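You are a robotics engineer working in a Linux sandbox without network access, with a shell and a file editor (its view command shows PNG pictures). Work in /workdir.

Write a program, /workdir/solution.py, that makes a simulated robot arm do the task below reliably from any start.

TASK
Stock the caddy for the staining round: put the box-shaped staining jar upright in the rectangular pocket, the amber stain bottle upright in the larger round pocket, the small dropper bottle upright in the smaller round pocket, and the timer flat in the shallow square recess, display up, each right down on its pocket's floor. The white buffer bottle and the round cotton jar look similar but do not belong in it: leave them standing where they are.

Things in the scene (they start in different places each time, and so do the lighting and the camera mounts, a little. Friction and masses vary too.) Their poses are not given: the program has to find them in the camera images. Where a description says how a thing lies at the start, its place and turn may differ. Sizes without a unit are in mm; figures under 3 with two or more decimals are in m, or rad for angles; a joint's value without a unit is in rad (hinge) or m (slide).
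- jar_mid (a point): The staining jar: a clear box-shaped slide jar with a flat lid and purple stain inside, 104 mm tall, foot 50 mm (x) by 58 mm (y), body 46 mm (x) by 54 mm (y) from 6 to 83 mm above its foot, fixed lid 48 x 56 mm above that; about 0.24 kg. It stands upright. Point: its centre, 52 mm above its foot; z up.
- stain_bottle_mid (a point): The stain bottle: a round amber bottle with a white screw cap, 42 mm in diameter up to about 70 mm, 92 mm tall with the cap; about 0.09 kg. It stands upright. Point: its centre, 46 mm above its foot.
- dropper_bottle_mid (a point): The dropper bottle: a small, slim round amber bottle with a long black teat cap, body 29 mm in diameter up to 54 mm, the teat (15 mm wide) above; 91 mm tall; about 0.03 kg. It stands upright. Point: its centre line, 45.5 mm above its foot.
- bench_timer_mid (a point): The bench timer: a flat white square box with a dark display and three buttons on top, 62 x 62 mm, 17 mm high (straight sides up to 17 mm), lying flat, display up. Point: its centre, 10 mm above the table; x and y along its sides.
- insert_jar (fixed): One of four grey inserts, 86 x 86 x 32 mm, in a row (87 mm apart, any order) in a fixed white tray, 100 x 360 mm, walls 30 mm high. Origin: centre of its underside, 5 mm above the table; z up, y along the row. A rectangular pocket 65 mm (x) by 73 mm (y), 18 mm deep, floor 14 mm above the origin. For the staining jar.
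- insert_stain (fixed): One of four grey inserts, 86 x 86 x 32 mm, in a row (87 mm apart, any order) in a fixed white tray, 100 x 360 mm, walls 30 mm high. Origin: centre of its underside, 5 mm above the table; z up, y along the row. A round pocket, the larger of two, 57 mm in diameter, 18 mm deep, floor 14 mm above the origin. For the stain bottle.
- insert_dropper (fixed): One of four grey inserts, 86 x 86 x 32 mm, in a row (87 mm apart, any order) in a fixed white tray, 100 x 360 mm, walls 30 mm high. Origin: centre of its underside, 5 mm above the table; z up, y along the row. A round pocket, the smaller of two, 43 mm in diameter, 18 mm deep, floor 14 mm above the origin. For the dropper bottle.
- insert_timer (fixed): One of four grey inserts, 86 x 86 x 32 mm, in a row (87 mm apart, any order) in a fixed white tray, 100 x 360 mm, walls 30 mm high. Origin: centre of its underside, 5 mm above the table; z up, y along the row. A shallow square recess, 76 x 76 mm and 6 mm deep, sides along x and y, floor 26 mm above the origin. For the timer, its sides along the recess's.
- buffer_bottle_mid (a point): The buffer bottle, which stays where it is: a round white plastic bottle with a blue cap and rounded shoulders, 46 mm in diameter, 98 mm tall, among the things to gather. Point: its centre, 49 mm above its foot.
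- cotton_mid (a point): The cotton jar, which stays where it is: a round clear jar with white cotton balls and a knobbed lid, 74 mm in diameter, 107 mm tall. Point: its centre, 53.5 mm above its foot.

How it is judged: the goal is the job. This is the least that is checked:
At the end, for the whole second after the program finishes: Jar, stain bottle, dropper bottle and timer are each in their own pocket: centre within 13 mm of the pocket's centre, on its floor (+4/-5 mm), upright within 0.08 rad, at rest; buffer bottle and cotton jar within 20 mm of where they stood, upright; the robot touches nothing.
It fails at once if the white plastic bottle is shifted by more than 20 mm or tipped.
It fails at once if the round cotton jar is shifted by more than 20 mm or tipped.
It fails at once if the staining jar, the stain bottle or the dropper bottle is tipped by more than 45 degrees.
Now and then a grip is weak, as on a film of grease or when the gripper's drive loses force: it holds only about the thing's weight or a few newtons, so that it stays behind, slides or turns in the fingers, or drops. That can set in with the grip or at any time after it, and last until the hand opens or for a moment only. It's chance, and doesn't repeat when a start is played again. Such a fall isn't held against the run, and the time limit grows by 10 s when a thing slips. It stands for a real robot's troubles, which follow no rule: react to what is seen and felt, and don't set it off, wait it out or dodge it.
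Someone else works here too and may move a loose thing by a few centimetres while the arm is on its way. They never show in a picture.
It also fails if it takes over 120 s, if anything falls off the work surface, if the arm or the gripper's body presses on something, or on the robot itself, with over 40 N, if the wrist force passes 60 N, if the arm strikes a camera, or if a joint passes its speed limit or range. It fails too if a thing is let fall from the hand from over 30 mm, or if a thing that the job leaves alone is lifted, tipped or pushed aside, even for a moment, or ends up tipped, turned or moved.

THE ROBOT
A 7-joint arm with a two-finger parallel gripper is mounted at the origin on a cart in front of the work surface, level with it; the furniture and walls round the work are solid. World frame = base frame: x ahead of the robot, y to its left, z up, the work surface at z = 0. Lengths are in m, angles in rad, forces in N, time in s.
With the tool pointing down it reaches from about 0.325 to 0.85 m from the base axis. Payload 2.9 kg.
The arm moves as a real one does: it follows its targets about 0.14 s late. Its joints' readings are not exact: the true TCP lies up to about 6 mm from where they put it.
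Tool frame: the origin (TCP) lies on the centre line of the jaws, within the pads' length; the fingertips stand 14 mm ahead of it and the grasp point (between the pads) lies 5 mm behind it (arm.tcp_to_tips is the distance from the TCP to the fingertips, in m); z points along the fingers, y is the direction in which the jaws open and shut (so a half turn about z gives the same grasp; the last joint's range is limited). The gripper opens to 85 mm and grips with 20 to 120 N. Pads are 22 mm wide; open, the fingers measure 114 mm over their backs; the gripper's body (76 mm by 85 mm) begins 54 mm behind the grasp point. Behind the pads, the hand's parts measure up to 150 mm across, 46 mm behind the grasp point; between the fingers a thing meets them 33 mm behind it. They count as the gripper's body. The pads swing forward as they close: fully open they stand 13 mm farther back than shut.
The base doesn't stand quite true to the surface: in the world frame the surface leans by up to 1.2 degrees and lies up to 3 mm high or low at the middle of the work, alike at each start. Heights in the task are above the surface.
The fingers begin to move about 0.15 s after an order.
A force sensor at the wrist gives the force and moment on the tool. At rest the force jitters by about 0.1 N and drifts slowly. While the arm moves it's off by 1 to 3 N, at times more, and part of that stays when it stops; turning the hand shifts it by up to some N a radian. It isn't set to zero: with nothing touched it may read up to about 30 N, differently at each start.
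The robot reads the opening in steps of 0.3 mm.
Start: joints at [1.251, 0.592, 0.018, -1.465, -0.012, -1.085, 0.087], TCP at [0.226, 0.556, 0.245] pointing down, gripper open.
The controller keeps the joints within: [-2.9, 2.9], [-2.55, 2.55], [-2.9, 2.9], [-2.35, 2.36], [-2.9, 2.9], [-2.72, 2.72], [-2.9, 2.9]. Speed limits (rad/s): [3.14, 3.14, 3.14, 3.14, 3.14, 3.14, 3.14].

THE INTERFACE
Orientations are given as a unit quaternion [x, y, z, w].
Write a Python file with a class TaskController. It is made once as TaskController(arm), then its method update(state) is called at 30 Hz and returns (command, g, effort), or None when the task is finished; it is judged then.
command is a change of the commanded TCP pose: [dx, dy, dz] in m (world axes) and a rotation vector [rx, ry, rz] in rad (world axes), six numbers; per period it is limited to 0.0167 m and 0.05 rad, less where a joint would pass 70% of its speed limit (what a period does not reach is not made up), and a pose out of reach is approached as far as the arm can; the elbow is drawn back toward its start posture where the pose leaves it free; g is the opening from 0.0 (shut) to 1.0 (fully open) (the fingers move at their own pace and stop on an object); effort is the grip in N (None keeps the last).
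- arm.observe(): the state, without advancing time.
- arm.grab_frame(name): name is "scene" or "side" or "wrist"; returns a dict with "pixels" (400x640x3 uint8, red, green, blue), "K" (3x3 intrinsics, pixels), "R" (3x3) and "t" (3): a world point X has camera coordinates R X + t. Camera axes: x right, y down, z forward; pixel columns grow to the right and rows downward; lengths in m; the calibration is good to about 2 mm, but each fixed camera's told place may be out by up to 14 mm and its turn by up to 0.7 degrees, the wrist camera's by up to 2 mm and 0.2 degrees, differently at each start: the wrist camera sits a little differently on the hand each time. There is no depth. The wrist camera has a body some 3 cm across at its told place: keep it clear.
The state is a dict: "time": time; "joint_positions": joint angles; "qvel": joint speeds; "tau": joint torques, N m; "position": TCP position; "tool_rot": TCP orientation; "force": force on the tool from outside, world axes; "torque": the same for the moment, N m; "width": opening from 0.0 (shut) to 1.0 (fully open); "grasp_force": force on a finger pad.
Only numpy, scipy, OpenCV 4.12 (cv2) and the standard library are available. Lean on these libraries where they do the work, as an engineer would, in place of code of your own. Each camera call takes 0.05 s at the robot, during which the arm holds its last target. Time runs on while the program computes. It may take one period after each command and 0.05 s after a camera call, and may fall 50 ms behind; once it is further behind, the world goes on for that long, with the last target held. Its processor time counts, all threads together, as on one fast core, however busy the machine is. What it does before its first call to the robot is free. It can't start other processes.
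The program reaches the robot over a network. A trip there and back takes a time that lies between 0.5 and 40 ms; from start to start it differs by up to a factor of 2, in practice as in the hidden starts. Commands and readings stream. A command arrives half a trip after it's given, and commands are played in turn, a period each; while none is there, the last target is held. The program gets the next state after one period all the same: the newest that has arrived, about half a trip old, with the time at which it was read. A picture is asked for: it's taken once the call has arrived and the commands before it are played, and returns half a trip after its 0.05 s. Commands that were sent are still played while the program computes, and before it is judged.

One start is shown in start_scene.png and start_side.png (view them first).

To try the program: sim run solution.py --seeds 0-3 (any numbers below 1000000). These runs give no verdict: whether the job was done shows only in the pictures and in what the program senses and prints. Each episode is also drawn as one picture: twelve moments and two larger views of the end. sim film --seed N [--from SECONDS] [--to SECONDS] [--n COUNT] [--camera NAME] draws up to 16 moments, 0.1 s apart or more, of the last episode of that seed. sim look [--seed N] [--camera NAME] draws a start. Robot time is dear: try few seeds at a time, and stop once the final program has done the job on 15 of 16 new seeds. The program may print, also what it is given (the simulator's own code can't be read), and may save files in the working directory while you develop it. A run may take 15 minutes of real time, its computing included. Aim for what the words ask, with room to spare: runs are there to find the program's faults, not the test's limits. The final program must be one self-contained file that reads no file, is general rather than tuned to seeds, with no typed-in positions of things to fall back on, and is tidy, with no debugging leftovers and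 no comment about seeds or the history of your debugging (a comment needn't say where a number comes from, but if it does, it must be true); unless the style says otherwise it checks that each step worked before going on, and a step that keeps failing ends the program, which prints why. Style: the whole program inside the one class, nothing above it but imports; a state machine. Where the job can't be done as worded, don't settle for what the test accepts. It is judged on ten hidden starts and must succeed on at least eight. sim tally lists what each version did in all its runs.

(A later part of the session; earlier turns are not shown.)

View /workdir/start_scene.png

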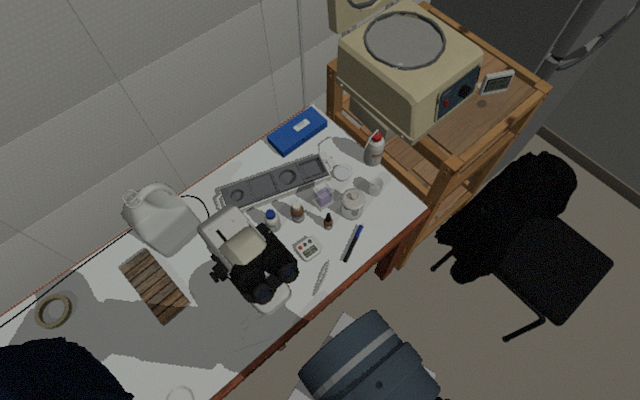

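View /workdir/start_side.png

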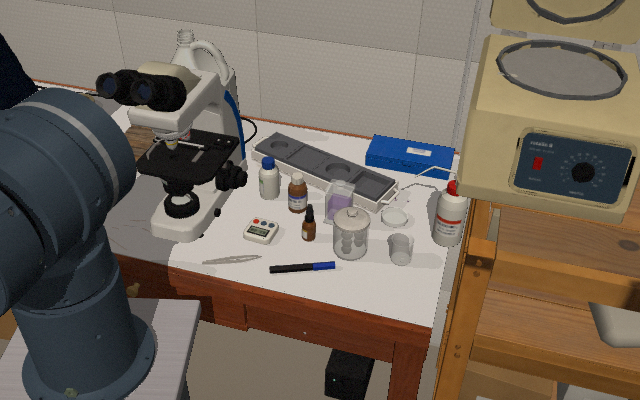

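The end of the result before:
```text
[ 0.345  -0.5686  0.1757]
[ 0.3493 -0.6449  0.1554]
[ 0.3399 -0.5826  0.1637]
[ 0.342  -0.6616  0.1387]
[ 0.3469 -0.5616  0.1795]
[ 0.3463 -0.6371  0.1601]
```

```bash
cd /workdir; cat > head.py <<'E'
import itertools

import cv2
import numpy as np
from scipy.ndimage import uniform_filter1d
from scipy.optimize import least_squares, linear_sum_assignment
from scipy.spatial.transform import Rotation


class TaskController:
    """Stocks the staining caddy: jar, stain bottle, dropper bottle and timer.

    A state machine. Each state is a generator that yields one command per period and
    returns the name of the next state:

        find_tray > swing > survey > choose > approach > grasp > lift > carry > place
        > release > check > choose ... > inspect > done

    A step that goes wrong leads to set_down or search and from there back to choose;
    one that keeps going wrong leads to failed.

    The hand always points down. A pose is (x, y, z, yaw): of the TCP for the hand, whose
    x axis points to the wrist camera, and of the centre of the foot for a thing. Things
    are found by fitting their outlines to colour edges in the wrist camera's pictures.
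    """

    RATE = 30
    MAX_OPENING = 0.085
    REACH = (0.325, 0.85)
    WRIST_RANGE = 2.5       # the hand's yaw stays this close to the arm's bearing
    SWING_HEIGHT = 0.47     # TCP height that clears the bench's equipment
    TRAVEL_HEIGHT = 0.16    # TCP height that clears the bottles and jars
    CARRY_HEIGHTS = (0.052, 0.085, 0.14)  # of a carried thing's foot; the lowest free one is used
    INSERT_TOP = 0.037
    INSERT_PITCH = 0.087
    STAGE_HEIGHT = 0.16     # of the microscope's black stage
    MIN_SUPPORT = 0.5       # share of an outline that must lie on edges
    MAX_TRIES = 4

    # Half sizes in x and y, corner radius, height.
    BODIES = {"jar": (0.025, 0.029, 0.002, 0.104), "stain": (0.021, 0.021, 0.021, 0.092),
              "dropper": (0.0145, 0.0145, 0.0145, 0.091), "timer": (0.031, 0.031, 0.008, 0.021),
              "buffer": (0.023, 0.023, 0.023, 0.098), "cotton": (0.04, 0.04, 0.04, 0.107),
              "wash": (0.085, 0.085, 0.085, 0.21)}  # the wash bottle with its spout's reach
    # Width gripped along the thing's x and y, fingertips' height over its foot, grip force.
    GRIPS = {"jar": ((0.048, 0.056), 0.066, 50), "stain": ((0.042, 0.042), 0.048, 40),
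             "dropper": ((0.029, 0.029), 0.041, 30), "timer": ((0.062, 0.062), 0.008, 35)}
    # Height of the pocket's floor above the table, play around the thing in it.
    POCKETS = {"jar": (0.019, 0.0075), "stain": (0.019, 0.0075),
               "dropper": (0.019, 0.007), "timer": (0.031, 0.007)}
    # The patch of colour that gives a thing away: channel, threshold, its centre on the
    # thing, its range of diameters, the yaws (degrees) and the shift to try from there.
    CUES = {
        "jar": ("purple", 0.3, (0, 0, 0.035), (0.035, 0.10), range(0, 180, 6), 0.006),
        "stain": ("amber", 0.5, (0, 0, 0.048), (0.033, 0.095), (0,), 0.015),
        "dropper": ("amber", 0.5, (0, 0, 0.036), (0.016, 0.06), (0,), 0.012),
        "timer": ("red", 0.65, (0.018, -0.016, 0.02), (0.006, 0.019), range(0, 360, 4), 0.0),
        "buffer": ("blue", 0.6, (0, 0, 0.092), (0.022, 0.05), (0,), 0.006),
        "wash": ("red", 0.9, (0, 0, 0.155), (0.02, 0.06), (0,), 0.009),
    }

    def __init__(self, arm):
        self.arm = arm
        self.build_shapes()
        self.state = None           # the robot's latest readings
        self.pose = None            # the commanded hand pose
        self.opening = self.MAX_OPENING
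        self.effort = 30
        self.tray = None
        self.rows = {}              # each pocket's place along the tray
        self.microscope = None
        self.things = {}
        self.todo = set(self.GRIPS)
        self.tries = dict.fromkeys([*self.GRIPS, "survey", "inspect"], 0)
        self.name = None            # the thing being moved
        self.plan = None            # its hand poses (pick, place)
        self.held = None            # its pose in the hand
        self.held_gap = None
        self.reason = None
        self.running = self.find_tray()

    def update(self, state):
        self.state = state
        if self.pose is None:
            ahead = Rotation.from_quat(state["tool_rot"]).apply((1, 0, 0))
            self.pose = np.r_[state["position"], np.arctan2(ahead[1], ahead[0])]
        while True:
            try:
                return next(self.running), self.opening / self.MAX_OPENING, self.effort
            except StopIteration as end:
                if end.value is None:
                    return None
                self.running = getattr(self, end.value)()

    def say(self, text):
        print(f"{self.state['time']:6.1f} s  {text}")

    def fail(self, reason):
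        self.reason = reason
        return "failed"

    # ------------------------------------------------------------------ states

    def find_tray(self):
        """Get the tray's rough place from the fixed cameras while the hand rises."""
        frames = [self.arm.grab_frame(name) for name in ("scene", "side")]
        self.tray = self.spot_tray([self.make_view(frame) for frame in frames])
        if not (yield from self.move_z(self.SWING_HEIGHT, 0.3)):
            return self.fail("the hand met something while rising")
        return "swing"

    def swing(self):
        """Swing round the base, over the microscope, and find that from above."""
        start, end = self.bearing(self.pose), self.bearing(self.tray)
        end += np.sign(start - end) * 0.17
        bearings = np.linspace(start, end, 30)
        radii = np.linspace(np.hypot(*self.pose[:2]), np.hypot(*self.tray[:2]) - 0.16, 30)
        arc = np.c_[radii * np.cos(bearings), radii * np.sin(bearings),
                    np.full(30, self.SWING_HEIGHT), np.linspace(self.pose[3], end, 30)]
        if not (yield from self.move(arc, 0.4)):
            return self.fail("the hand met something during the swing")
        yield from self.settle()
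        for _ in range(self.MAX_TRIES):
            self.microscope = self.spot_microscope((yield from self.look()))
            if self.microscope is not None:
                return "survey"
            yield from self.move([self.pose + (0.02, 0, 0, 0)], 0.1)
        return self.fail("the microscope was not found, so the hand cannot come down safely")

    def survey(self):
        """Look at the whole place, then closely at the tray and at the things."""
        self.tries["survey"] += 1
        if self.tries["survey"] > self.MAX_TRIES:
            return self.fail("the tray or one of the things was not found")
        aside = 0.03 * (1 - self.tries["survey"])
        views = []
        for back, z in ((0.16, 0.42), (0.04, 0.19), (0.22, 0.27)):
            spot = self.placed(self.tray, np.array([-back, aside, z]))
            if not (yield from self.travel(np.r_[spot, self.tray[3]])):
                return self.fail("the hand met something during the survey")
            views.append((yield from self.look()))
        overall, of_tray, of_things = views
        if self.measure_tray(overall, of_tray) < 0.4:
            return "survey"
        middle = self.placed(self.tray, np.array([-0.22, 0, 0]))
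        self.things["cotton"] = self.spot_cotton([overall, of_things], middle)
        for name in self.CUES:
            for view in (of_things, overall):
                pose, support = self.locate(name, view, middle, 0.35 if name == "wash" else 0.2)
                if support >= self.MIN_SUPPORT:
                    self.things[name] = pose
                    break
        return "choose" if {*self.GRIPS, "buffer"} <= set(self.things) else "survey"

    def choose(self):
        """Take up the next thing, in the order that leaves the hand the most room."""
        if not self.todo:
            return "inspect"
        self.name = self.best_order()[0]
        self.tries[self.name] += 1
        if self.tries[self.name] > self.MAX_TRIES:
            return self.fail(f"the {self.name} is not in its pocket after {self.MAX_TRIES} tries")
        self.opening = self.MAX_OPENING
        yield from self.wait(0)
        return "approach"

    def approach(self):
        """Come down over the thing in stages, looking again at each: it may have moved."""
        name = self.name
        near = False
        for _ in range(8):
            room, _, *self.plan = self.plan_move(name, self.things, self.pose[3])
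            pick = self.plan[0]
            if room < 0:
                return self.fail(f"there is no room for the hand at the {name} or its pocket")
            lined_up = (np.linalg.norm(pick[:2] - self.pose[:2]) < 0.012
                        and abs(pick[3] - self.pose[3]) < 0.12)
            if lined_up and near:
                return "grasp"
            near = lined_up
            if near:
                top = self.things[name][2] + self.BODIES[name][3]
                self.opening = self.open_gap(name, pick[3] - self.things[name][3])
                arrived = yield from self.move([np.r_[pick[:2], top + 0.024, pick[3]]], 0.15)
            else:
                arrived = yield from self.travel(np.r_[pick[:2], self.TRAVEL_HEIGHT, pick[3]])
            if not arrived:
                self.say(f"the hand met something on its way to the {name}")
                return "search"
            view = yield from self.look()
            if not self.refresh(view, name, 0.07):
                return "search"
            if not near:
                for other in set(self.things) - {name, "wash"}:
                    self.refresh(view, other, 0.05)
        return "search"

    def grasp(self):
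        """Lower the fingers round the thing, close them and check the gap."""
        name, pick = self.name, self.plan[0]
        thing = self.things[name]
        yield from self.move([np.r_[pick[:2], self.pose[2], pick[3]]], 0.05)
        if not (yield from self.move([pick], 0.07, guard=7)):
            self.say(f"the fingers met something on their way down to the {name}")
            return "search"
        yield from self.settle()
        self.opening, self.effort = 0.0, self.GRIPS[name][2]
        yield from self.wait_for_fingers()
        self.held_gap = self.gap()
        if abs(self.held_gap - self.grip_width(name, pick[3] - thing[3])) > 0.004:
            self.say(f"the fingers closed on {self.held_gap * 1000:.0f} mm at the {name}")
            yield from self.let_go()
            return "search"
        hand = self.hand_pose()
        self.held = self.relative(hand, thing)
        self.held[1] = 0
        if not self.is_round(name):
            self.held[3] = np.round(self.held[3] / (np.pi / 2)) * np.pi / 2
        return "lift"

    def lift(self):
        """Raise the thing to its carrying height and see that it came along."""
        place = self.place_pose()
        height, self.path = self.plan_carry(place)
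        if not (yield from self.move_z(height, 0.12)):
            return "set_down"
        slide = self.track_held((yield from self.look()))
        if slide is None or slide > 0.005:
            self.say(f"the {self.name} did not come up firmly in the fingers")
            return "set_down"
        return "carry"

    def carry(self):
        """Bring the thing over its pocket."""
        if not (yield from self.move(self.path, 0.16)):
            self.say(f"the {self.name} slipped or met something on the way")
            return "set_down"
        return "place"

    def place(self):
        """Line the thing up just above its pocket, then lower it until it is felt to stand."""
        name = self.name
        depth = self.INSERT_TOP - self.POCKETS[name][0]
        if self.track_held((yield from self.look())) is None:
            self.say(f"the {name} is no longer seen upright in the fingers")
        place = self.place_pose()
        if (yield from self.move([place + (0, 0, depth + 0.008, 0)], 0.1)):
            yield from self.settle()
        if self.grip_lost():
            self.say(f"the {name} fell from the fingers")
            return "search"
        yield from self.feel_down(place[2] - 0.006)
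        if self.hand_pose()[2] - place[2] > 0.009:
            self.track_held((yield from self.look()))
            if self.hand_pose()[2] - self.place_pose()[2] > 0.009:
                self.say(f"the {name} came down on its pocket's rim")
                return "realign"
        return "release"

    def realign(self):
        """Lift the thing off the rim and measure the tray again."""
        self.tries[self.name] += 1
        if self.tries[self.name] > self.MAX_TRIES:
            return self.fail(f"the {self.name} keeps missing its pocket; it is still held")
        yield from self.move_z(self.pose[2] + 0.02, 0.08)
        self.tray = self.refit_tray((yield from self.look()))
        return "place"

    def release(self):
        """Open the fingers and draw the hand straight up."""
        yield from self.let_go()
        self.things[self.name] = self.compose(self.hand_pose(), self.held)
        self.things[self.name][2] = self.pocket(self.name)[2]
        self.held = None
        if not (yield from self.move_z(self.TRAVEL_HEIGHT + 0.015, 0.18)):
            return self.fail("the hand met something while leaving the pocket")
        return "check"

    def check(self):
        """See whether the thing stands in its pocket."""
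        view = yield from self.look()
        if not self.seen_in_pocket(self.name, view):
            self.say(f"the {self.name} is not seen in its pocket")
            return "search"
        self.say(f"the {self.name} is in its pocket")
        self.todo.discard(self.name)
        return "choose"

    def set_down(self):
        """Put a thing that is badly held down on what is below it."""
        if not self.grip_lost():
            yield from self.feel_down(self.tray[2] - self.held[2] - 0.005)
        if self.grip_lost():
            self.opening = self.MAX_OPENING
        else:
            yield from self.let_go()
        self.things[self.name][:2] = self.compose(self.hand_pose(), self.held)[:2]
        return "search"

    def search(self):
        """Rise and look for the thing, on the table or on the tray."""
        name = self.name
        self.held = None
        yield from self.move_z(max(self.pose[2], self.TRAVEL_HEIGHT), 0.15, guard=25)
        self.opening = self.MAX_OPENING
        middle = self.placed(self.tray, np.array([-0.16, 0, 0]))
        for spot in (np.r_[self.pose[:2], 0.21, self.pose[3]],
                     np.r_[middle[:2], 0.3, self.tray[3]],
                     np.r_[middle[:2], 0.42, self.tray[3]]):
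            if not (yield from self.travel(spot)):
                return self.fail(f"the hand met something while looking for the {name}")
            view = yield from self.look()
            if self.seen_in_pocket(name, view):
                self.say(f"the {name} is in its pocket")
                self.todo.discard(name)
                return "choose"
            if self.refresh(view, name, 0.25):
                self.todo.add(name)
                return "choose"
        return self.fail(f"the {name} is not found standing upright")

    def inspect(self):
        """Look the stocked caddy over once more."""
        self.tries["inspect"] += 1
        if self.tries["inspect"] > self.MAX_TRIES:
            return self.fail("the caddy keeps failing the last look")
        spot = self.placed(self.tray, np.array([-0.05, 0, 0.3]))
        if not (yield from self.travel(np.r_[spot, self.tray[3]])):
            return self.fail("the hand met something before the last look")
        view = yield from self.look()
        for self.name in self.GRIPS:
            if not self.seen_in_pocket(self.name, view):
                self.say(f"the last look does not show the {self.name} in its pocket")
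                above = np.r_[self.pocket(self.name)[:2], 0.21, self.tray[3]]
                yield from self.travel(above)
                return "search"
        return "done"

    def done(self):
        self.say("done: all four things are seen in their pockets")
        yield from self.wait(0.1)

    def failed(self):
        self.say(f"giving up: {self.reason}")
        yield from self.wait(0.1)

    # ------------------------------------------------------------------ motion

    def wait(self, seconds):
        for _ in range(round(seconds * self.RATE)):
            yield np.zeros(6)

    def step_to(self, pose):
        change, self.pose = pose - self.pose, pose.copy()
        return np.r_[change[:3], 0, 0, change[3]]

    def move(self, waypoints, speed, guard=12):
        """Move smoothly through waypoints. Stops and returns False if the wrist force
        changes by more than the guard or a held thing is lost."""
        points = np.vstack([self.pose, waypoints])
        legs = np.diff(points, axis=0)
        times = np.maximum(np.linalg.norm(legs[:, :3], axis=1) / speed, np.abs(legs[:, 3]) / 1.2)
        times = np.r_[0, np.cumsum(times + 1e-6)] * self.RATE
        ramp = 7 if speed < 0.1 else 11 if speed < 0.3 else 17
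        ticks = np.arange(1 - ramp // 2, times[-1] + ramp // 2 + 1)
        track = np.column_stack([np.interp(ticks, times, axis) for axis in points.T])
        track = uniform_filter1d(track, ramp, axis=0, mode="nearest")
        resting = force = self.state["force"]
        for pose in track:
            force = (force + self.state["force"]) / 2
            if np.linalg.norm(force - resting) > guard:
                yield from self.back_off()
                return False
            if self.grip_lost():
                return False
            yield self.step_to(pose)
        return True

    def move_z(self, z, speed, guard=12):
        return (yield from self.move([np.r_[self.pose[:2], z, self.pose[3]]], speed, guard))

    def back_off(self):
        """Take the target back to where the hand really is."""
        here = np.r_[self.state["position"], self.pose[3]]
        count = int(np.linalg.norm(here - self.pose) / 0.012) + 1
        for pose in np.linspace(self.pose, here, count + 1)[1:]:
            yield self.step_to(pose)

    def travel(self, goal):
        """Take the empty hand to a pose, above the things and round the tall obstacles."""
        if self.pose[2] < self.TRAVEL_HEIGHT - 0.001:
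            if not (yield from self.move_z(self.TRAVEL_HEIGHT, 0.18)):
                return False
        parts, obstacles = self.hand_parts(self.MAX_OPENING), self.obstacles(self.things)
        return (yield from self.move(self.route(self.pose, goal, parts, obstacles)[1], 0.25))

    def feel_down(self, lowest):
        """Lower the hand slowly until the wrist feels a support, at most to a height."""
        readings = []
        while self.pose[2] > lowest or len(readings) < 6:
            readings.append(self.state["force"][2])
            if np.mean(readings[-2:]) - np.median(readings) > 4 or self.grip_lost():
                yield from self.back_off()
                break
            yield self.step_to(self.pose - (0, 0, 0.03 / self.RATE, 0))
        yield from self.wait(0.2)

    def settle(self):
        """Wait for the hand to arrive; an error that stays is added to the command."""
        for _ in range(2):
            close = 0
            for _ in range(36):
                yield np.zeros(6)
                wanted = Rotation.from_euler("xz", (np.pi, self.pose[3]))
                turn = (wanted * Rotation.from_quat(self.state["tool_rot"]).inv()).as_rotvec()
                error = self.pose[:3] - self.state["position"]
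                close = close + 1 if np.linalg.norm(np.r_[error, 0.1 * turn]) < 0.0012 else 0
                if close >= 3:
                    return
            for _ in range(8):
                yield np.r_[error, turn] / 8

    def look(self):
        """Let the hand come to rest and take a picture with the wrist camera."""
        for tick in range(20):
            before = self.state["position"]
            yield np.zeros(6)
            if tick >= 5 and np.linalg.norm(self.state["position"] - before) < 0.0004:
                break
        return self.make_view(self.arm.grab_frame("wrist"), self.state)

    def wait_for_fingers(self):
        yield from self.wait(0.3)
        gaps = []
        while len(gaps) < 5 or (np.ptp(gaps[-5:]) > 0.0004 and len(gaps) < 60):
            gaps.append(self.gap())
            yield np.zeros(6)

    def let_go(self):
        self.held_gap = None
        self.opening = min(self.gap() + 0.02, self.MAX_OPENING)
        yield from self.wait_for_fingers()

    def gap(self):
        return self.state["width"] * self.MAX_OPENING

    def grip_lost(self):
        return self.held is not None and self.held_gap is not None and self.gap() < self.held_gap - 0.005

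    def hand_pose(self):
        return np.r_[self.state["position"], self.pose[3]]

    def tip_lead(self, gap):
        """How far the fingertips stand ahead of the TCP at an opening."""
        return self.arm.tcp_to_tips - 0.013 * (gap / self.MAX_OPENING) ** 2.4

    # ------------------------------------------------------------------ planning

    @staticmethod
    def bearing(pose):
        return np.arctan2(pose[1], pose[0])

    def compose(self, frame, pose):
        return np.r_[self.placed(frame, pose[:3]), frame[3] + pose[3]]

    def relative(self, frame, pose):
        return np.r_[self.placed((0, 0, 0, -frame[3]), pose[:3] - frame[:3]), pose[3] - frame[3]]

    def pocket(self, name, tray=None):
        tray = self.tray if tray is None else tray
        return self.compose(tray, np.array([0, self.rows[name], self.POCKETS[name][0], 0]))

    def is_round(self, name):
        return self.BODIES[name][0] == self.BODIES[name][2]

    def grip_width(self, name, turn):
        """The thing's width between the pads of a hand turned against it by an angle."""
        return self.GRIPS[name][0][int(abs(np.cos(turn)) > 0.7)]

    def open_gap(self, name, turn):
        return min(self.grip_width(name, turn) + 0.03, self.MAX_OPENING)

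    def place_pose(self):
        """The hand pose that stands the held thing in the middle of its pocket."""
        yaw = self.plan[1][3]
        return np.r_[self.pocket(self.name)[:3] - self.placed((0, 0, 0, yaw), self.held[:3]), yaw]

    def hand_parts(self, gap, name=None, held=None):
        """The hand, and a thing in it, as upright rounded boxes in the hand's frame:
        centre x, half sizes in x and y, corner radius, height of the underside."""
        tip, half = -self.tip_lead(gap), gap / 2
        parts = [(0, 0.011, half + 0.009, 0.001, tip),
                 (0, 0.013, half + 0.015, 0.002, tip + 0.022),
                 (0, 0.015, half + 0.024, 0.002, 0.027),
                 (0, 0.015, 0.063 + 0.28 * half, 0.002, 0.04),
                 (0, 0.02, 0.05, 0.002, 0.04),
                 (0, 0.038, 0.043, 0.015, 0.058),
                 (0.06, 0.026, 0.02, 0.01, 0.11),
                 (0, 0.046, 0.046, 0.046, 0.15)]
        if held is not None:
            half_x, half_y, corner, _ = self.BODIES[name]
            if abs(np.sin(held[3])) > 0.7:
                half_x, half_y = half_y, half_x
            parts.append((held[0], half_x, half_y, corner, held[2]))
        return np.array(parts)

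    def obstacles(self, things, but=None, with_tray=False):
        """What the hand must keep clear of, as upright cylinders (x, y, radius, top)."""
        def fence(pose, corners, radius, top):
            posts = np.vstack([np.linspace(a, b, int(np.hypot(*np.subtract(b, a)) / 0.012) + 2)
                               for a, b in zip(corners, corners[1:])])
            xy = self.placed(pose, np.c_[posts, np.zeros(len(posts))])[:, :2]
            return np.c_[xy, np.full((len(xy), 2), (radius, pose[2] + top))]

        scope = self.microscope
        posts = [fence(scope, [(-0.168, 0.05), (-0.168, 0.02), (-0.147, 0), (0, 0), (0, 0.04)], 0, 0.18),
                 fence(scope, [(-0.014, -0.006), (0.02, -0.006)], 0, 0.08),
                 fence(scope, [(-0.028, 0.014), (0.034, 0.014), (0.04, 0.04)], 0, 0.095),
                 fence(scope, [(0.04, 0.04), (0.12, 0.04), (0.12, 0.15)], 0, 0.29),
                 fence(scope, [(-0.24, 0.15), (-0.24, 0.025), (0.04, 0.04)], 0, 0.4)]
        if with_tray:
            posts.append(fence(self.tray, [(-0.05, 0.18), (-0.05, -0.18)], 0, 0.032))
        for name, pose in things.items():
            if name == but:
                continue
            half_x, half_y, _, height = self.BODIES[name]
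            if self.is_round(name):
                posts.append([(*pose[:2], half_x, pose[2] + height)])
            else:
                corners = np.array([(1, 1), (-1, 1), (-1, -1), (1, -1), (1, 1)]) * (half_x, half_y)
                posts.append(fence(pose, corners, 0, height))
        return np.vstack(posts)

    @staticmethod
    def clearance(poses, parts, obstacles):
        """The least distance between the hand's parts and the obstacles, for each pose."""
        offset = obstacles[None, :, :2] - poses[:, None, :2]
        c, s = np.cos(poses[:, 3:]), np.sin(poses[:, 3:])
        along = offset[..., 0] * c + offset[..., 1] * s
        across = np.abs(offset[..., 1] * c - offset[..., 0] * s)
        least = np.full(len(poses), np.inf)
        for centre, half_x, half_y, corner, underside in parts:
            dx, dy = np.abs(along - centre) - half_x + corner, across - half_y + corner
            beside = (np.hypot(dx.clip(0), dy.clip(0)) + np.maximum(dx, dy).clip(None, 0)
                      - corner - obstacles[:, 2])
            above = poses[:, 2:3] + underside - obstacles[:, 3]
            least = np.minimum(least, np.maximum(beside, above).min(1))
        return least

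    def plan_move(self, name, things, yaw_now):
        """The best way to take a thing and set it in its pocket.
        Returns (clearance, merit, hand pose at the pick, hand pose at the pocket)."""
        thing, pocket = things[name], self.pocket(name)
        at_pick = self.obstacles(things, name, with_tray=thing[2] < self.tray[2] + 0.01)
        at_pocket = self.obstacles(things, name)

        def hand_poses(target, yaws, offset, rise):
            yaws = yaws[np.abs(yaws - self.bearing(target)) < self.WRIST_RANGE]
            return np.c_[target[0] - offset * np.cos(yaws), target[1] - offset * np.sin(yaws),
                         np.full(len(yaws), target[2] + rise), yaws]

        if self.is_round(name):
            yaws = self.tray[3] + np.radians(np.arange(-180, 180, 15))
            ways = [(yaws, yaws, 0, 0)]
        else:
            halves = np.pi * np.arange(-4, 5)
            if name == "jar":
                ways = [(thing[3] + turn + halves, pocket[3] + turn + halves, turn, 0)
                        for turn in (0, np.pi / 2)]
            else:  # the light timer may be taken off centre to keep the hand clear
                ways = [(thing[3] + halves / 2 - np.pi * round(thing[3] / np.pi),
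                         pocket[3] + halves / 2, 0, offset)
                        for offset in (0, 0.008, -0.008, 0.016, -0.016)]
        options = []
        for pick_yaws, place_yaws, turn, offset in ways:
            width = self.grip_width(name, turn)
            rise = self.GRIPS[name][1] + self.tip_lead(width)
            picks = hand_poses(thing, pick_yaws, offset, rise)
            places = hand_poses(pocket, place_yaws, offset, rise)
            first = self.clearance(picks, self.hand_parts(self.open_gap(name, turn)), at_pick)
            last = self.clearance(places, self.hand_parts(width + 0.02), at_pocket)
            room = np.minimum(first[:, None], last)
            merit = (np.minimum(room, 0.012) + 0.3 * (first.clip(None, 0.03)[:, None] + last.clip(None, 0.03))
                     - 0.002 * np.abs(picks[:, 3:] - places[:, 3])
                     - 0.0015 * np.abs(picks[:, 3:] - yaw_now) - 0.4 * abs(offset))
            i, j = np.unravel_index(merit.argmax(), merit.shape)
            options.append((room[i, j], merit[i, j], picks[i], places[j]))
        return max(options, key=lambda option: option[1])

    def best_order(self):
        """The order of the remaining things with the most room and the lowest carries."""
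        merits = {}

        def merit(name, before):
            if (name, before) not in merits:
                things = {**self.things, **{other: self.pocket(other) for other in before}}
                _, value, pick, place = self.plan_move(name, things, self.tray[3])
                held = self.relative(pick, things[name])
                path = np.linspace(pick, place, 15)
                path[:, 2] = self.tray[2] + self.CARRY_HEIGHTS[0] - held[2]
                room = self.clearance(path, self.hand_parts(0.05, name, held),
                                      self.obstacles(things, name)).min()
                merits[name, before] = value + 0.15 * min(room, 0.015)
            return merits[name, before]

        return max(itertools.permutations(sorted(self.todo)), key=lambda order: sum(
            merit(name, frozenset(order[:i])) for i, name in enumerate(order)))

    def route(self, start, goal, parts, obstacles):
        """A short way between two poses, straight or by one corner.
        Returns (clearance it falls short by, waypoints)."""
        ends = self.clearance(np.array([start, goal]), parts, obstacles)
        wanted = np.full(24, 0.018)
        wanted[:12] = np.minimum(0.018, np.linspace(ends[0], ends[0] + 0.012, 12) - 0.002)
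        wanted[12:] = np.minimum(0.018, np.linspace(ends[1] + 0.012, ends[1], 12) - 0.002)
        middle = (start + goal) / 2
        corners = [np.r_[middle[:3] + shift, yaw] for yaw in (middle[3], start[3], goal[3])
                   for shift in self.shift_grid(0.09, 0.03)]
        corners.sort(key=lambda via: np.linalg.norm((via - start) * (1, 1, 1, 0.1))
                     + np.linalg.norm((goal - via) * (1, 1, 1, 0.1)))
        best = (np.inf, None)
        for via in corners:
            path = np.vstack([np.linspace(start, via, 12), np.linspace(via, goal, 12)])
            lack = max((wanted - self.clearance(path, parts, obstacles)).max(), -ends.min(), 0)
            if lack < best[0] and np.hypot(*via[:2]) > self.REACH[0] + 0.02:
                best = (lack, [via, goal])
                if lack <= max(-ends.min(), 0):
                    break
        return best

    def plan_carry(self, place):
        """The lowest free way to the pocket. Returns (TCP height, waypoints)."""
        parts = self.hand_parts(self.held_gap, self.name, self.held)
        obstacles = self.obstacles(self.things, self.name)
        options = []
        for height in self.CARRY_HEIGHTS:
            z = self.tray[2] + height - self.held[2]
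            lack, path = self.route(np.r_[self.pose[:2], z, self.pose[3]],
                                    np.r_[place[:2], z, place[3]], parts, obstacles)
            options.append((lack, z, path))
            if lack == 0:
                break
        return min(options, key=lambda option: option[0])[1:]

E
python3 - <<'E'
s=open('/workdir/vis.py').read()
a=s.index('        self.shapes = {'); b=s.index('        self.pocket_rims')
s=s[:a]+'''        stage = np.array([(-168, 40), (-168, 20), (-147, 0), (0, 0), (0, 40)]) / 1000
        knob = lathe((16, -6), (16, 10))[:, (0, 2, 1)] + (0.003, 0, 0.06)
        self.shapes = {
            "jar": [(block(35, 43.4, 11, 57.5), "purple")],
            "stain": [(lathe((13.2, 76), (13.2, 92)), "unamber"),
                      (lathe((20.8, 1), (20.8, 60), (16.6, 74)), "amber")],
            "dropper": [(lathe((8.9, 57), (8.9, 66), (5.3, 91)), "dark"),
                        (lathe((14, 1), (14, 46), (11, 56)), "amber")],
            "timer": [(lathe((6.3, 20), at=(18, -16)), "red"),
                      (lathe((6.3, 20), at=(0, -16)), "dark"),
                      (lathe((6.3, 20), at=(-18, -16)), "dark"),
                      (block(43.5, 21.5, 19, at=(0, 11)), "dark")],
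            "buffer": [(lathe((14.2, 82), (14.2, 98)), "blue")],
            "cotton": [(lathe((8, 106)), "any"), (lathe((37.5, 88)), "any")],
            "wash": [(lathe((15, 145), (15, 165)), "red")],
            "tray": [(block(86, 347, 37), "dark")],
            "microscope": [(np.c_[stage, np.full(5, self.STAGE_HEIGHT)], "black"), (knob, "black")],
        }
'''+s[b:]
s=s.replace("blue=b - r, dark=-g, any=-g,","blue=b - r, red=r - g, dark=-g, any=-g, black=np.clip(-g, 1.0, 1.8) / 2,")
s=s.replace("""(0.024, half + 0.035, -0.035), (0.024, 0.085, -0.055),
                                   (0.0, 0.12, -0.055)]""","""(0.016, half + 0.026, -0.025), (0.016, 0.08, -0.05),
                                   (-0.013, 0.1, -0.05)]""")
a=s.index('        if name == "cotton":'); b=s.index('        guesses.sort(')
body=s[s.index('            channel, threshold, anchor'):b]
s=s[:a]+''.join(l[4:] for l in body.splitlines(True))+s[b:]
a=s.index('    def measure_tray')
s=s[:a]+'''    def spot_microscope(self, view):
        """Pose of the microscope, from its black stage seen from above, or None. The origin
        is under the stage's rear corner on the side of the work; y points away from the work."""
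        middle = self.placed(self.tray, np.array([-0.17, 0, 0]))
        grid = self.shift_grid(0.3, 0.002).reshape(301, 301, 3) + (*middle[:2], self.STAGE_HEIGHT)
        uv = self.project(view, grid)
        black = (self.sample(view["dark"], uv) > 1.3) & (self.sample(view["clear"], uv) > 0)
        black = cv2.morphologyEx(black.astype(np.uint8), cv2.MORPH_CLOSE, np.ones((5, 5)))
        black = cv2.morphologyEx(black, cv2.MORPH_OPEN, cv2.getStructuringElement(cv2.MORPH_ELLIPSE, (13, 13)))
        count, labels, stats, _ = cv2.connectedComponentsWithStats(black)
        shape, results = self.shapes["microscope"], [(None, 0)]
        for label in range(1, count):
            xy = grid[labels == label][:, :2]
            if len(xy) < 600 or np.hypot(*xy.mean(0)) < 0.25:
                continue
            along = np.linalg.eigh(np.cov(xy.T))[1][:, 1]
            along *= np.sign(along @ xy.mean(0))
            poses = [self.compose(np.r_[xy.mean(0), 0, np.arctan2(along[1], along[0]) + turn],
                                  np.array([0.08, -0.025, 0, 0]))
                     for turn in np.arange(-0.24, 0.241, 0.02)]
            results.append(self.fit(shape, self.search_grid(shape, poses, view, 0.04, 0.002)[0], [view]))
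        pose, support = max(results, key=lambda result: result[1])
        return pose if support > 0.3 else None

    def spot_cotton(self, views, around):
        """Pose of the cotton jar: where its lid and knob show best in the views together."""
        shape, shifts = self.shapes["cotton"], self.shift_grid(0.05, 0.0025)
        best = (-1, None, None)
        for tile in self.shift_grid(0.2, 0.1):
            pose = np.r_[around + tile, 0]
            if np.abs(self.relative(self.tray, pose)[0]) < 0.1:
                continue
            scores = sum(weight * self.shift_scores(shape, pose, view, shifts, everywhere=True)
                         for weight, view in zip((1, 0.5), views))
            best = max(best, (scores.max(), pose, shifts[scores.argmax()]), key=lambda b: b[0])
        return self.fit(shape, best[1] + np.r_[best[2], 0], views[:1])[0]

    def measure_tray(self, overall, close):
        """Refine the tray's pose and tell its inserts apart. Returns the support."""
        strip = self.shapes["tray"]
        poses = [self.tray + (0, 0, 0, turn) for turn in np.arange(-0.08, 0.081, 0.01)]
        pose, _ = self.search_grid(strip, poses, overall, 0.036, 0.002)
        pose, _ = self.fit(strip, pose, [overall, close], 0.01)
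        rows = (np.arange(4) - 1.5) * self.INSERT_PITCH
        shifts = self.shift_grid(0.002, 0.001)
        scores = [[sum(self.shift_scores([(rim + (0, row, 0), "any")], pose, view, shifts).max()
                       for view in (overall, close)) for row in rows]
                  for rim in self.pocket_rims.values()]
        order = linear_sum_assignment(scores, maximize=True)[1]
        self.rows = dict(zip(self.pocket_rims, rows[order]))
        self.shapes["rims"] = [(rim + (0, self.rows[name], 0), "any")
                               for name, rim in self.pocket_rims.items()]
        self.tray, support = self.fit(self.shapes["rims"], pose, [close], 0.01)
        return support

    def refit_tray(self, view):
        """The tray's pose as this view shows it, if it shows enough of the pockets."""
        pose, _ = self.search_grid(self.shapes["rims"], [self.tray], view, 0.005, 0.001)
        pose, support = self.fit(self.shapes["rims"], pose, [view])
        return pose if support > 0.3 else self.tray

    def surface_under(self, pose, name):
        """Height of what a thing would stand on there: table, insert or a pocket's floor."""
        x, y = self.relative(self.tray, pose)[:2]
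        if abs(x) > 0.05 or abs(y) > 0.18:
            return self.tray[2]
        for other in self.POCKETS:
            play = self.BODIES[other][0] + self.POCKETS[other][1] - self.BODIES[name][0]
            if max(abs(x), abs(y - self.rows[other])) < play + 0.002:
                return self.pocket(other)[2]
        return self.tray[2] + self.INSERT_TOP

    def refresh(self, view, name, radius):
        """Update a thing's pose if the view shows it near where it was. Returns whether."""
        old = self.things[name]
        shape = self.shapes[name]
        pose, support = self.fit(shape, self.search_grid(shape, [old], view, 0.005, 0.001)[0], [view])
        if support < 0.7 and name in self.CUES:
            on_tray = name in self.GRIPS and abs(self.relative(self.tray, old)[0]) < 0.05 + radius
            for level in (0, 0.019, 0.031, self.INSERT_TOP) if on_tray else (0,):
                found, backing = self.locate(name, view, np.r_[old[:2], self.tray[2] + level], radius)
                if backing > support and abs(self.surface_under(found, name) - found[2]) < 0.004:
                    pose, support = found, backing
        if support < (self.MIN_SUPPORT if name == self.name else 0.7):
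            return False
        if np.linalg.norm(pose[:2] - old[:2]) > 0.01:
            self.say(f"the {name} is {np.linalg.norm(pose[:2] - old[:2]) * 1000:.0f} mm from where it was")
        self.things[name] = pose
        return True

    def track_held(self, view):
        """Update the held thing's pose in the hand. Returns how far it has slid, or None
        if it is not seen upright between the fingers."""
        shape, hand = self.shapes[self.name], self.hand_pose()
        expected = self.compose(hand, self.held)
        poses = [expected - (0, 0, drop, 0) for drop in np.arange(-0.004, 0.04, 0.002)]
        pose, _ = self.search_grid(shape, poses, view, 0.004, 0.001)
        pose, support = self.fit(shape, pose, [view], 0.005)
        if support < 0.4 or self.grip_lost():
            return None
        slide = expected[2] - pose[2]
        if slide > 0.004:
            self.held[2] -= slide
        return slide

    def seen_in_pocket(self, name, view):
        """Whether the view shows the thing upright on its pocket's floor."""
        pocket = self.pocket(name, self.refit_tray(view))
        pose, support = self.locate(name, view, pocket, 0.03)
        if support < self.MIN_SUPPORT:
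            return False
        offset = self.relative(pocket, pose)
        period = np.pi if name == "jar" else np.pi / 2
        askew = 0 if self.is_round(name) else abs((offset[3] + period / 2) % period - period / 2)
        if np.abs(offset[:2]).max() > self.POCKETS[name][1] + 0.001 or askew > 0.25:
            return False
        self.things[name] = pose
        return True
'''
s=s.replace("def search(self, shape","def search_grid(self, shape").replace("self.search(shape","self.search_grid(shape")
s=s.replace("def outline(self, shape, pose, view):","def outline(self, shape, pose, view, everywhere=False):")
s=s.replace("""keep = self.sample(view["clear"], pixels[None])[0] > 0""","""keep = (self.sample(view["clear"], pixels[None])[0] > 0) | everywhere""")
s=s.replace("def shift_scores(self, shape, pose, view, shifts):","def shift_scores(self, shape, pose, view, shifts, everywhere=False):")
s=s.replace("""in self.outline(shape, pose, view):
            uv = self.project(view, self.placed(pose, points) + shifts[:, None])
            total += self.edge_strength(view, channel, uv, normals).sum(1)""","""in self.outline(shape, pose, view, everywhere):
            uv = self.project(view, self.placed(pose, points) + shifts[:, None])
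            strength = self.edge_strength(view, channel, uv, normals)
            total += (strength * self.sample(view["clear"], uv)).sum(1)""")
open('/workdir/solution.py','w').write(open('/workdir/head.py').read()+s)
E
cat > t1.py <<'E'
from u import *
import time,types
from solution import TaskController
C=TaskController(types.SimpleNamespace(tcp_to_tips=.014)); C.state={'time':0}
def draw(im,shape,pose,v,k):
    for p,n,c in C.outline(shape,pose,v):
        for q in C.project(v,C.placed(pose,p)): cv2.circle(im,(int((q[0]+.5)*k),int((q[1]+.5)*k)),1,(0,255,0),-1)
if __name__=='__main__':
  ims=[]
  for p,ids in [('p1_0',(1,2,8,3)),('p2_0',(1,2,3,4)),('p2_1',(1,2,3,4)),('p2_2',(1,2,3,4)),('p2_3',(1,2,3,4))]:
    fr,log=ld(f'd/{p}.pkl')
    C.tray=C.spot_tray([C.make_view(fr[0][1][n]) for n in('scene','side')])
    V=[C.make_view(fr[i][1]['wrist'],fr[i][0]) for i in ids]; t=time.time()
    C.microscope=C.spot_microscope(V[0]); print(p,C.microscope,C.fit(C.shapes['microscope'],C.microscope,V[:1])[1],time.time()-t)
    print(C.measure_tray(*V[1:3]),C.tray)
    I=[cv2.resize(v['pixels']//2+v['pixels']//2*v['clear'][...,None],None,fx=1,fy=1) for v in V]
    mid=C.placed(C.tray,np.array([-.22,0,0])); t=time.time()
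    C.things={'cotton':C.spot_cotton([V[1],V[3]],mid)}; print(C.things,time.time()-t)
    for n in C.CUES:
        for v in (V[1],V[3]):
            pose,s=C.locate(n,v,mid,.35 if n=='wash' else .2); print(' ',n,pose,round(s,2),end='')
            if s>.5: C.things[n]=pose
        print()
    for v,im in zip(V,I):
        draw(im,C.shapes['microscope'],C.microscope,v,1)
        for n,pose in C.things.items(): draw(im,C.shapes[n],pose,v,1)
    t=time.time();o=C.best_order();print(o,time.time()-t)
    for n in o:
        t=time.time();r=C.plan_move(n,C.things,-.6);C.name=n;C.plan=r[2:];C.pose=r[2];C.held=C.relative(r[2],C.things[n]);C.held_gap=.045
        print('  ',n,np.round(r[:2],3),r[2],r[3],C.held[0].round(3),round(C.plan_carry(C.place_pose())[0]+C.held[2],3),round(time.time()-t,2));C.things[n]=C.pocket(n)
    ims.append(np.hstack([I[0],I[1],I[3]]))
  sv('a.png',np.vstack(ims))
E
OMP_NUM_THREADS=1 python3 t1.py
```

View /workdir/a.png

```text
p1_0 [ 0.442  -0.2118 -0.     -0.2507] 0.4174757281553398 0.5717053413391113
0.7748344370860927 [ 0.5637 -0.3851 -0.0022 -0.6121]
{'cotton': array([ 0.3206, -0.4592, -0.0022, -0.0049])} 0.31655120849609375
  jar [ 0.3011 -0.3626 -0.0022  1.3223] 0.97  jar [ 0.3012 -0.3628 -0.0021  1.3121] 0.94
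  stain [ 0.4101 -0.4264 -0.0022 -0.0014] 1.0  stain [ 0.4105 -0.4265 -0.0022 -0.0095] 0.99
  dropper [ 0.426  -0.3416 -0.0022  0.0013] 0.82  dropper [ 0.4272 -0.3421 -0.0022 -0.005 ] 0.75
  timer None 0.0  timer [ 0.3585 -0.2437 -0.0021  1.888 ] 1.0
  buffer [ 0.4817 -0.2907 -0.0021 -0.0025] 1.0  buffer [ 0.4824 -0.2902 -0.0022  0.0006] 1.0
  wash None 0.0  wash None 0.0
('stain', 'dropper', 'jar', 'timer') 0.09384036064147949
   stain [0.017 0.025] [ 0.4105 -0.4265  0.0574  0.4351] [ 0.6387 -0.2783  0.0765  0.4351] 0.0 0.05 0.02
   dropper [0.014 0.024] [ 0.4272 -0.3421  0.0519  0.1733] [ 0.5387 -0.4207  0.0709  0.1733] 0.0 0.05 0.01
   jar [0.01  0.017] [ 0.3012 -0.3628  0.0731 -1.8295] [ 0.5887 -0.3495  0.0921 -0.6121] 0.0 0.138 0.17
   timer [0.008 0.01 ] [ 0.3635 -0.2589  0.0138 -1.2536] [ 0.4795 -0.505   0.0448 -2.1829] -0.016 0.05 0.02
p2_0 [ 0.4388 -0.2111  0.     -0.2564] 0.4 0.43454551696777344
0.7189542483660131 [ 0.5636 -0.3847 -0.0014 -0.557 ]
{'cotton': array([ 0.2822, -0.4668, -0.0013, -0.0015])} 0.3124969005584717
  jar [ 0.3258 -0.3504 -0.0014 -0.0614] 0.95  jar [ 0.327  -0.3489 -0.0013  3.0809] 0.95
  stain [ 0.3835 -0.4491 -0.0014 -0.0033] 0.87  stain [ 0.3865 -0.4481 -0.0014  0.0014] 0.79
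  dropper [ 0.4222 -0.3167 -0.0014 -0.0029] 0.84  dropper [ 0.4232 -0.3151 -0.0014 -0.0104] 0.8
  timer [ 0.499  -0.2693 -0.0014  2.4462] 0.98  timer [ 0.5    -0.2677 -0.0013  2.451 ] 1.0
  buffer [ 0.3523 -0.2627 -0.0014  0.002 ] 1.0  buffer [ 0.3531 -0.2609 -0.0014  0.006 ] 1.0
  wash None 0.0  wash None 0.0
('stain', 'timer', 'dropper', 'jar') 0.09108734130859375
   stain [0.024 0.027] [ 0.3865 -0.4481  0.0582 -0.0334] [ 0.6326 -0.2739  0.0772 -0.0334] 0.0 0.051 0.0
   timer [0.012 0.018] [ 0.5124 -0.2779  0.0146 -0.6906] [ 0.5082 -0.5039  0.0455 -0.557 ] -0.016 0.051 0.01
   dropper [0.022 0.024] [ 0.4232 -0.3151  0.0527 -0.2952] [ 0.5866 -0.3478  0.0716  1.0138] 0.0 0.051 0.0
   jar [0.037 0.027] [ 0.327  -0.3489  0.0754 -1.6314] [ 0.5406 -0.4216  0.0943 -2.1278] 0.0 0.051 0.01
p2_1 [ 0.4453 -0.2123 -0.     -0.26  ] 0.36363636363636365 0.4058094024658203
0.6885245901639344 [ 0.5587 -0.3662 -0.     -0.5014]
{'cotton': array([ 0.4373, -0.1854, -0.    , -0.006 ])} 0.29451727867126465
  jar [ 0.3563 -0.4596 -0.      2.683 ] 0.98  jar [ 0.3579 -0.458  -0.0001  2.695 ] 0.97
  stain [ 0.3241 -0.2944 -0.      0.0017] 0.83  stain [ 0.3271 -0.2934 -0.0001  0.0089] 0.83
  dropper [ 0.4374 -0.2654 -0.     -0.0016] 0.69  dropper [ 0.437  -0.2647 -0.0001  0.0034] 0.68
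  timer [ 0.3054 -0.3902 -0.      4.698 ] 1.0  timer [ 0.3066 -0.3886 -0.      4.7032] 1.0
  buffer [ 0.4174 -0.3585 -0.      0.0022] 0.96  buffer [ 0.4183 -0.3566 -0.0001 -0.0052] 1.0
  wash None 0.0  wash None 0.0
('dropper', 'jar', 'stain', 'timer') 0.09096074104309082
   dropper [0.005 0.012] [ 0.437  -0.2647  0.054  -1.2868] [ 0.6215 -0.2517  0.073  -1.2868] 0.0 0.052 0.03
   jar [0.041 0.028] [ 0.3579 -0.458   0.0766 -2.0174] [ 0.5797 -0.328   0.0957 -2.0722] 0.0 0.052 0.02
   stain [0.033 0.03 ] [ 0.3271 -0.2934  0.0595 -0.5014] [ 0.496  -0.4806  0.0786 -0.5014] 0.0 0.052 0.06
   timer [0.02  0.023] [ 0.3066 -0.3886  0.0159 -0.0092] [ 0.5378 -0.4043  0.0469  1.0694] 0.0 0.14 0.18
p2_2 [ 0.4411 -0.2092  0.     -0.2553] 0.4 0.4064793586730957
0.8311688311688312 [ 0.5741 -0.3848 -0.0011 -0.5905]
{'cotton': array([ 0.2924, -0.4609, -0.0011, -0.0022])} 0.2857491970062256
  jar [ 0.3224 -0.3694 -0.0011  2.9789] 1.0  jar [ 0.3232 -0.3674 -0.0011  2.9621] 0.98
  stain [ 0.4419 -0.3491 -0.0011  0.0033] 0.96  stain [ 0.4429 -0.3479 -0.0011  0.0267] 0.85
  dropper [ 0.3331 -0.266  -0.0011 -0.0015] 0.64  dropper [ 0.3331 -0.2655 -0.0011  0.0038] 0.64
  timer [ 0.3914 -0.4265 -0.0011  4.5596] 1.0  timer [ 0.3921 -0.4248 -0.0011  4.5621] 1.0
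  buffer [ 0.4711 -0.2565 -0.0011 -0.0041] 1.0  buffer [ 0.4713 -0.2553 -0.0012  0.0205] 1.0
  wash None 0.0  wash None 0.0
('dropper', 'stain', 'jar', 'timer') 0.09275293350219727
   dropper [0.033 0.028] [ 0.3331 -0.2655  0.0529 -1.6377] [ 0.6468 -0.2764  0.0719 -1.6377] 0.0 0.139 0.19
   stain [0.032 0.028] [ 0.4429 -0.3479  0.0585 -2.1613] [ 0.5014 -0.4932  0.0775 -2.1613] 0.0 0.051 0.0
   jar [0.028 0.027] [ 0.3232 -0.3674  0.0756 -1.7503] [ 0.5983 -0.3486  0.0946 -2.1613] 0.0 0.051 0.0
   timer [0.019 0.021] [ 0.3921 -0.4248  0.0148 -0.1503] [ 0.5499 -0.4209  0.0458  0.9802] 0.0 0.051 0.02
p2_3 [ 0.4389 -0.2116  0.     -0.2563] 0.4 0.40112733840942383
0.740983606557377 [ 0.5535 -0.3802  0.     -0.6123]
{'cotton': array([ 0.4422, -0.1951,  0.    , -0.0079])} 0.3039393424987793
  jar [ 0.3614 -0.4237  0.      0.9188] 0.97  jar [ 0.3627 -0.4218  0.      0.9312] 0.87
  stain [ 0.3746 -0.2422  0.     -0.0012] 0.89  stain [ 0.3767 -0.2414 -0.0001 -0.0155] 0.87
  dropper [ 0.4117 -0.3191 -0.      0.0015] 0.74  dropper [ 0.412  -0.3169  0.     -0.0015] 0.72
  timer [ 0.3069 -0.3325  0.      5.9186] 1.0  timer [ 0.3079 -0.3307  0.      5.9206] 1.0
  buffer [ 0.4934 -0.2822 -0.     -0.0006] 1.0  buffer [ 0.4934 -0.2804 -0.0001 -0.0264] 1.0
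  wash None 0.0  wash None 0.0
('dropper', 'stain', 'timer', 'jar') 0.09375429153442383
   dropper [0.013 0.025] [ 0.412  -0.3169  0.054  -0.3505] [ 0.4785 -0.487   0.073  -0.3505] 0.0 0.052 0.01
   stain [0.004 0.012] [ 0.3767 -0.2414  0.0595 -1.9213] [ 0.5285 -0.4158  0.0786 -1.9213] 0.0 0.052 0.01
   timer [0.022 0.027] [ 0.3079 -0.3307  0.0159 -0.3626] [ 0.6285 -0.2734  0.0469 -0.6123] 0.0 0.14 0.17
   jar [0.025 0.025] [ 0.3627 -0.4218  0.0767 -0.6396] [ 0.5785 -0.3446  0.0957 -2.183 ] 0.0 0.14 0.17
```

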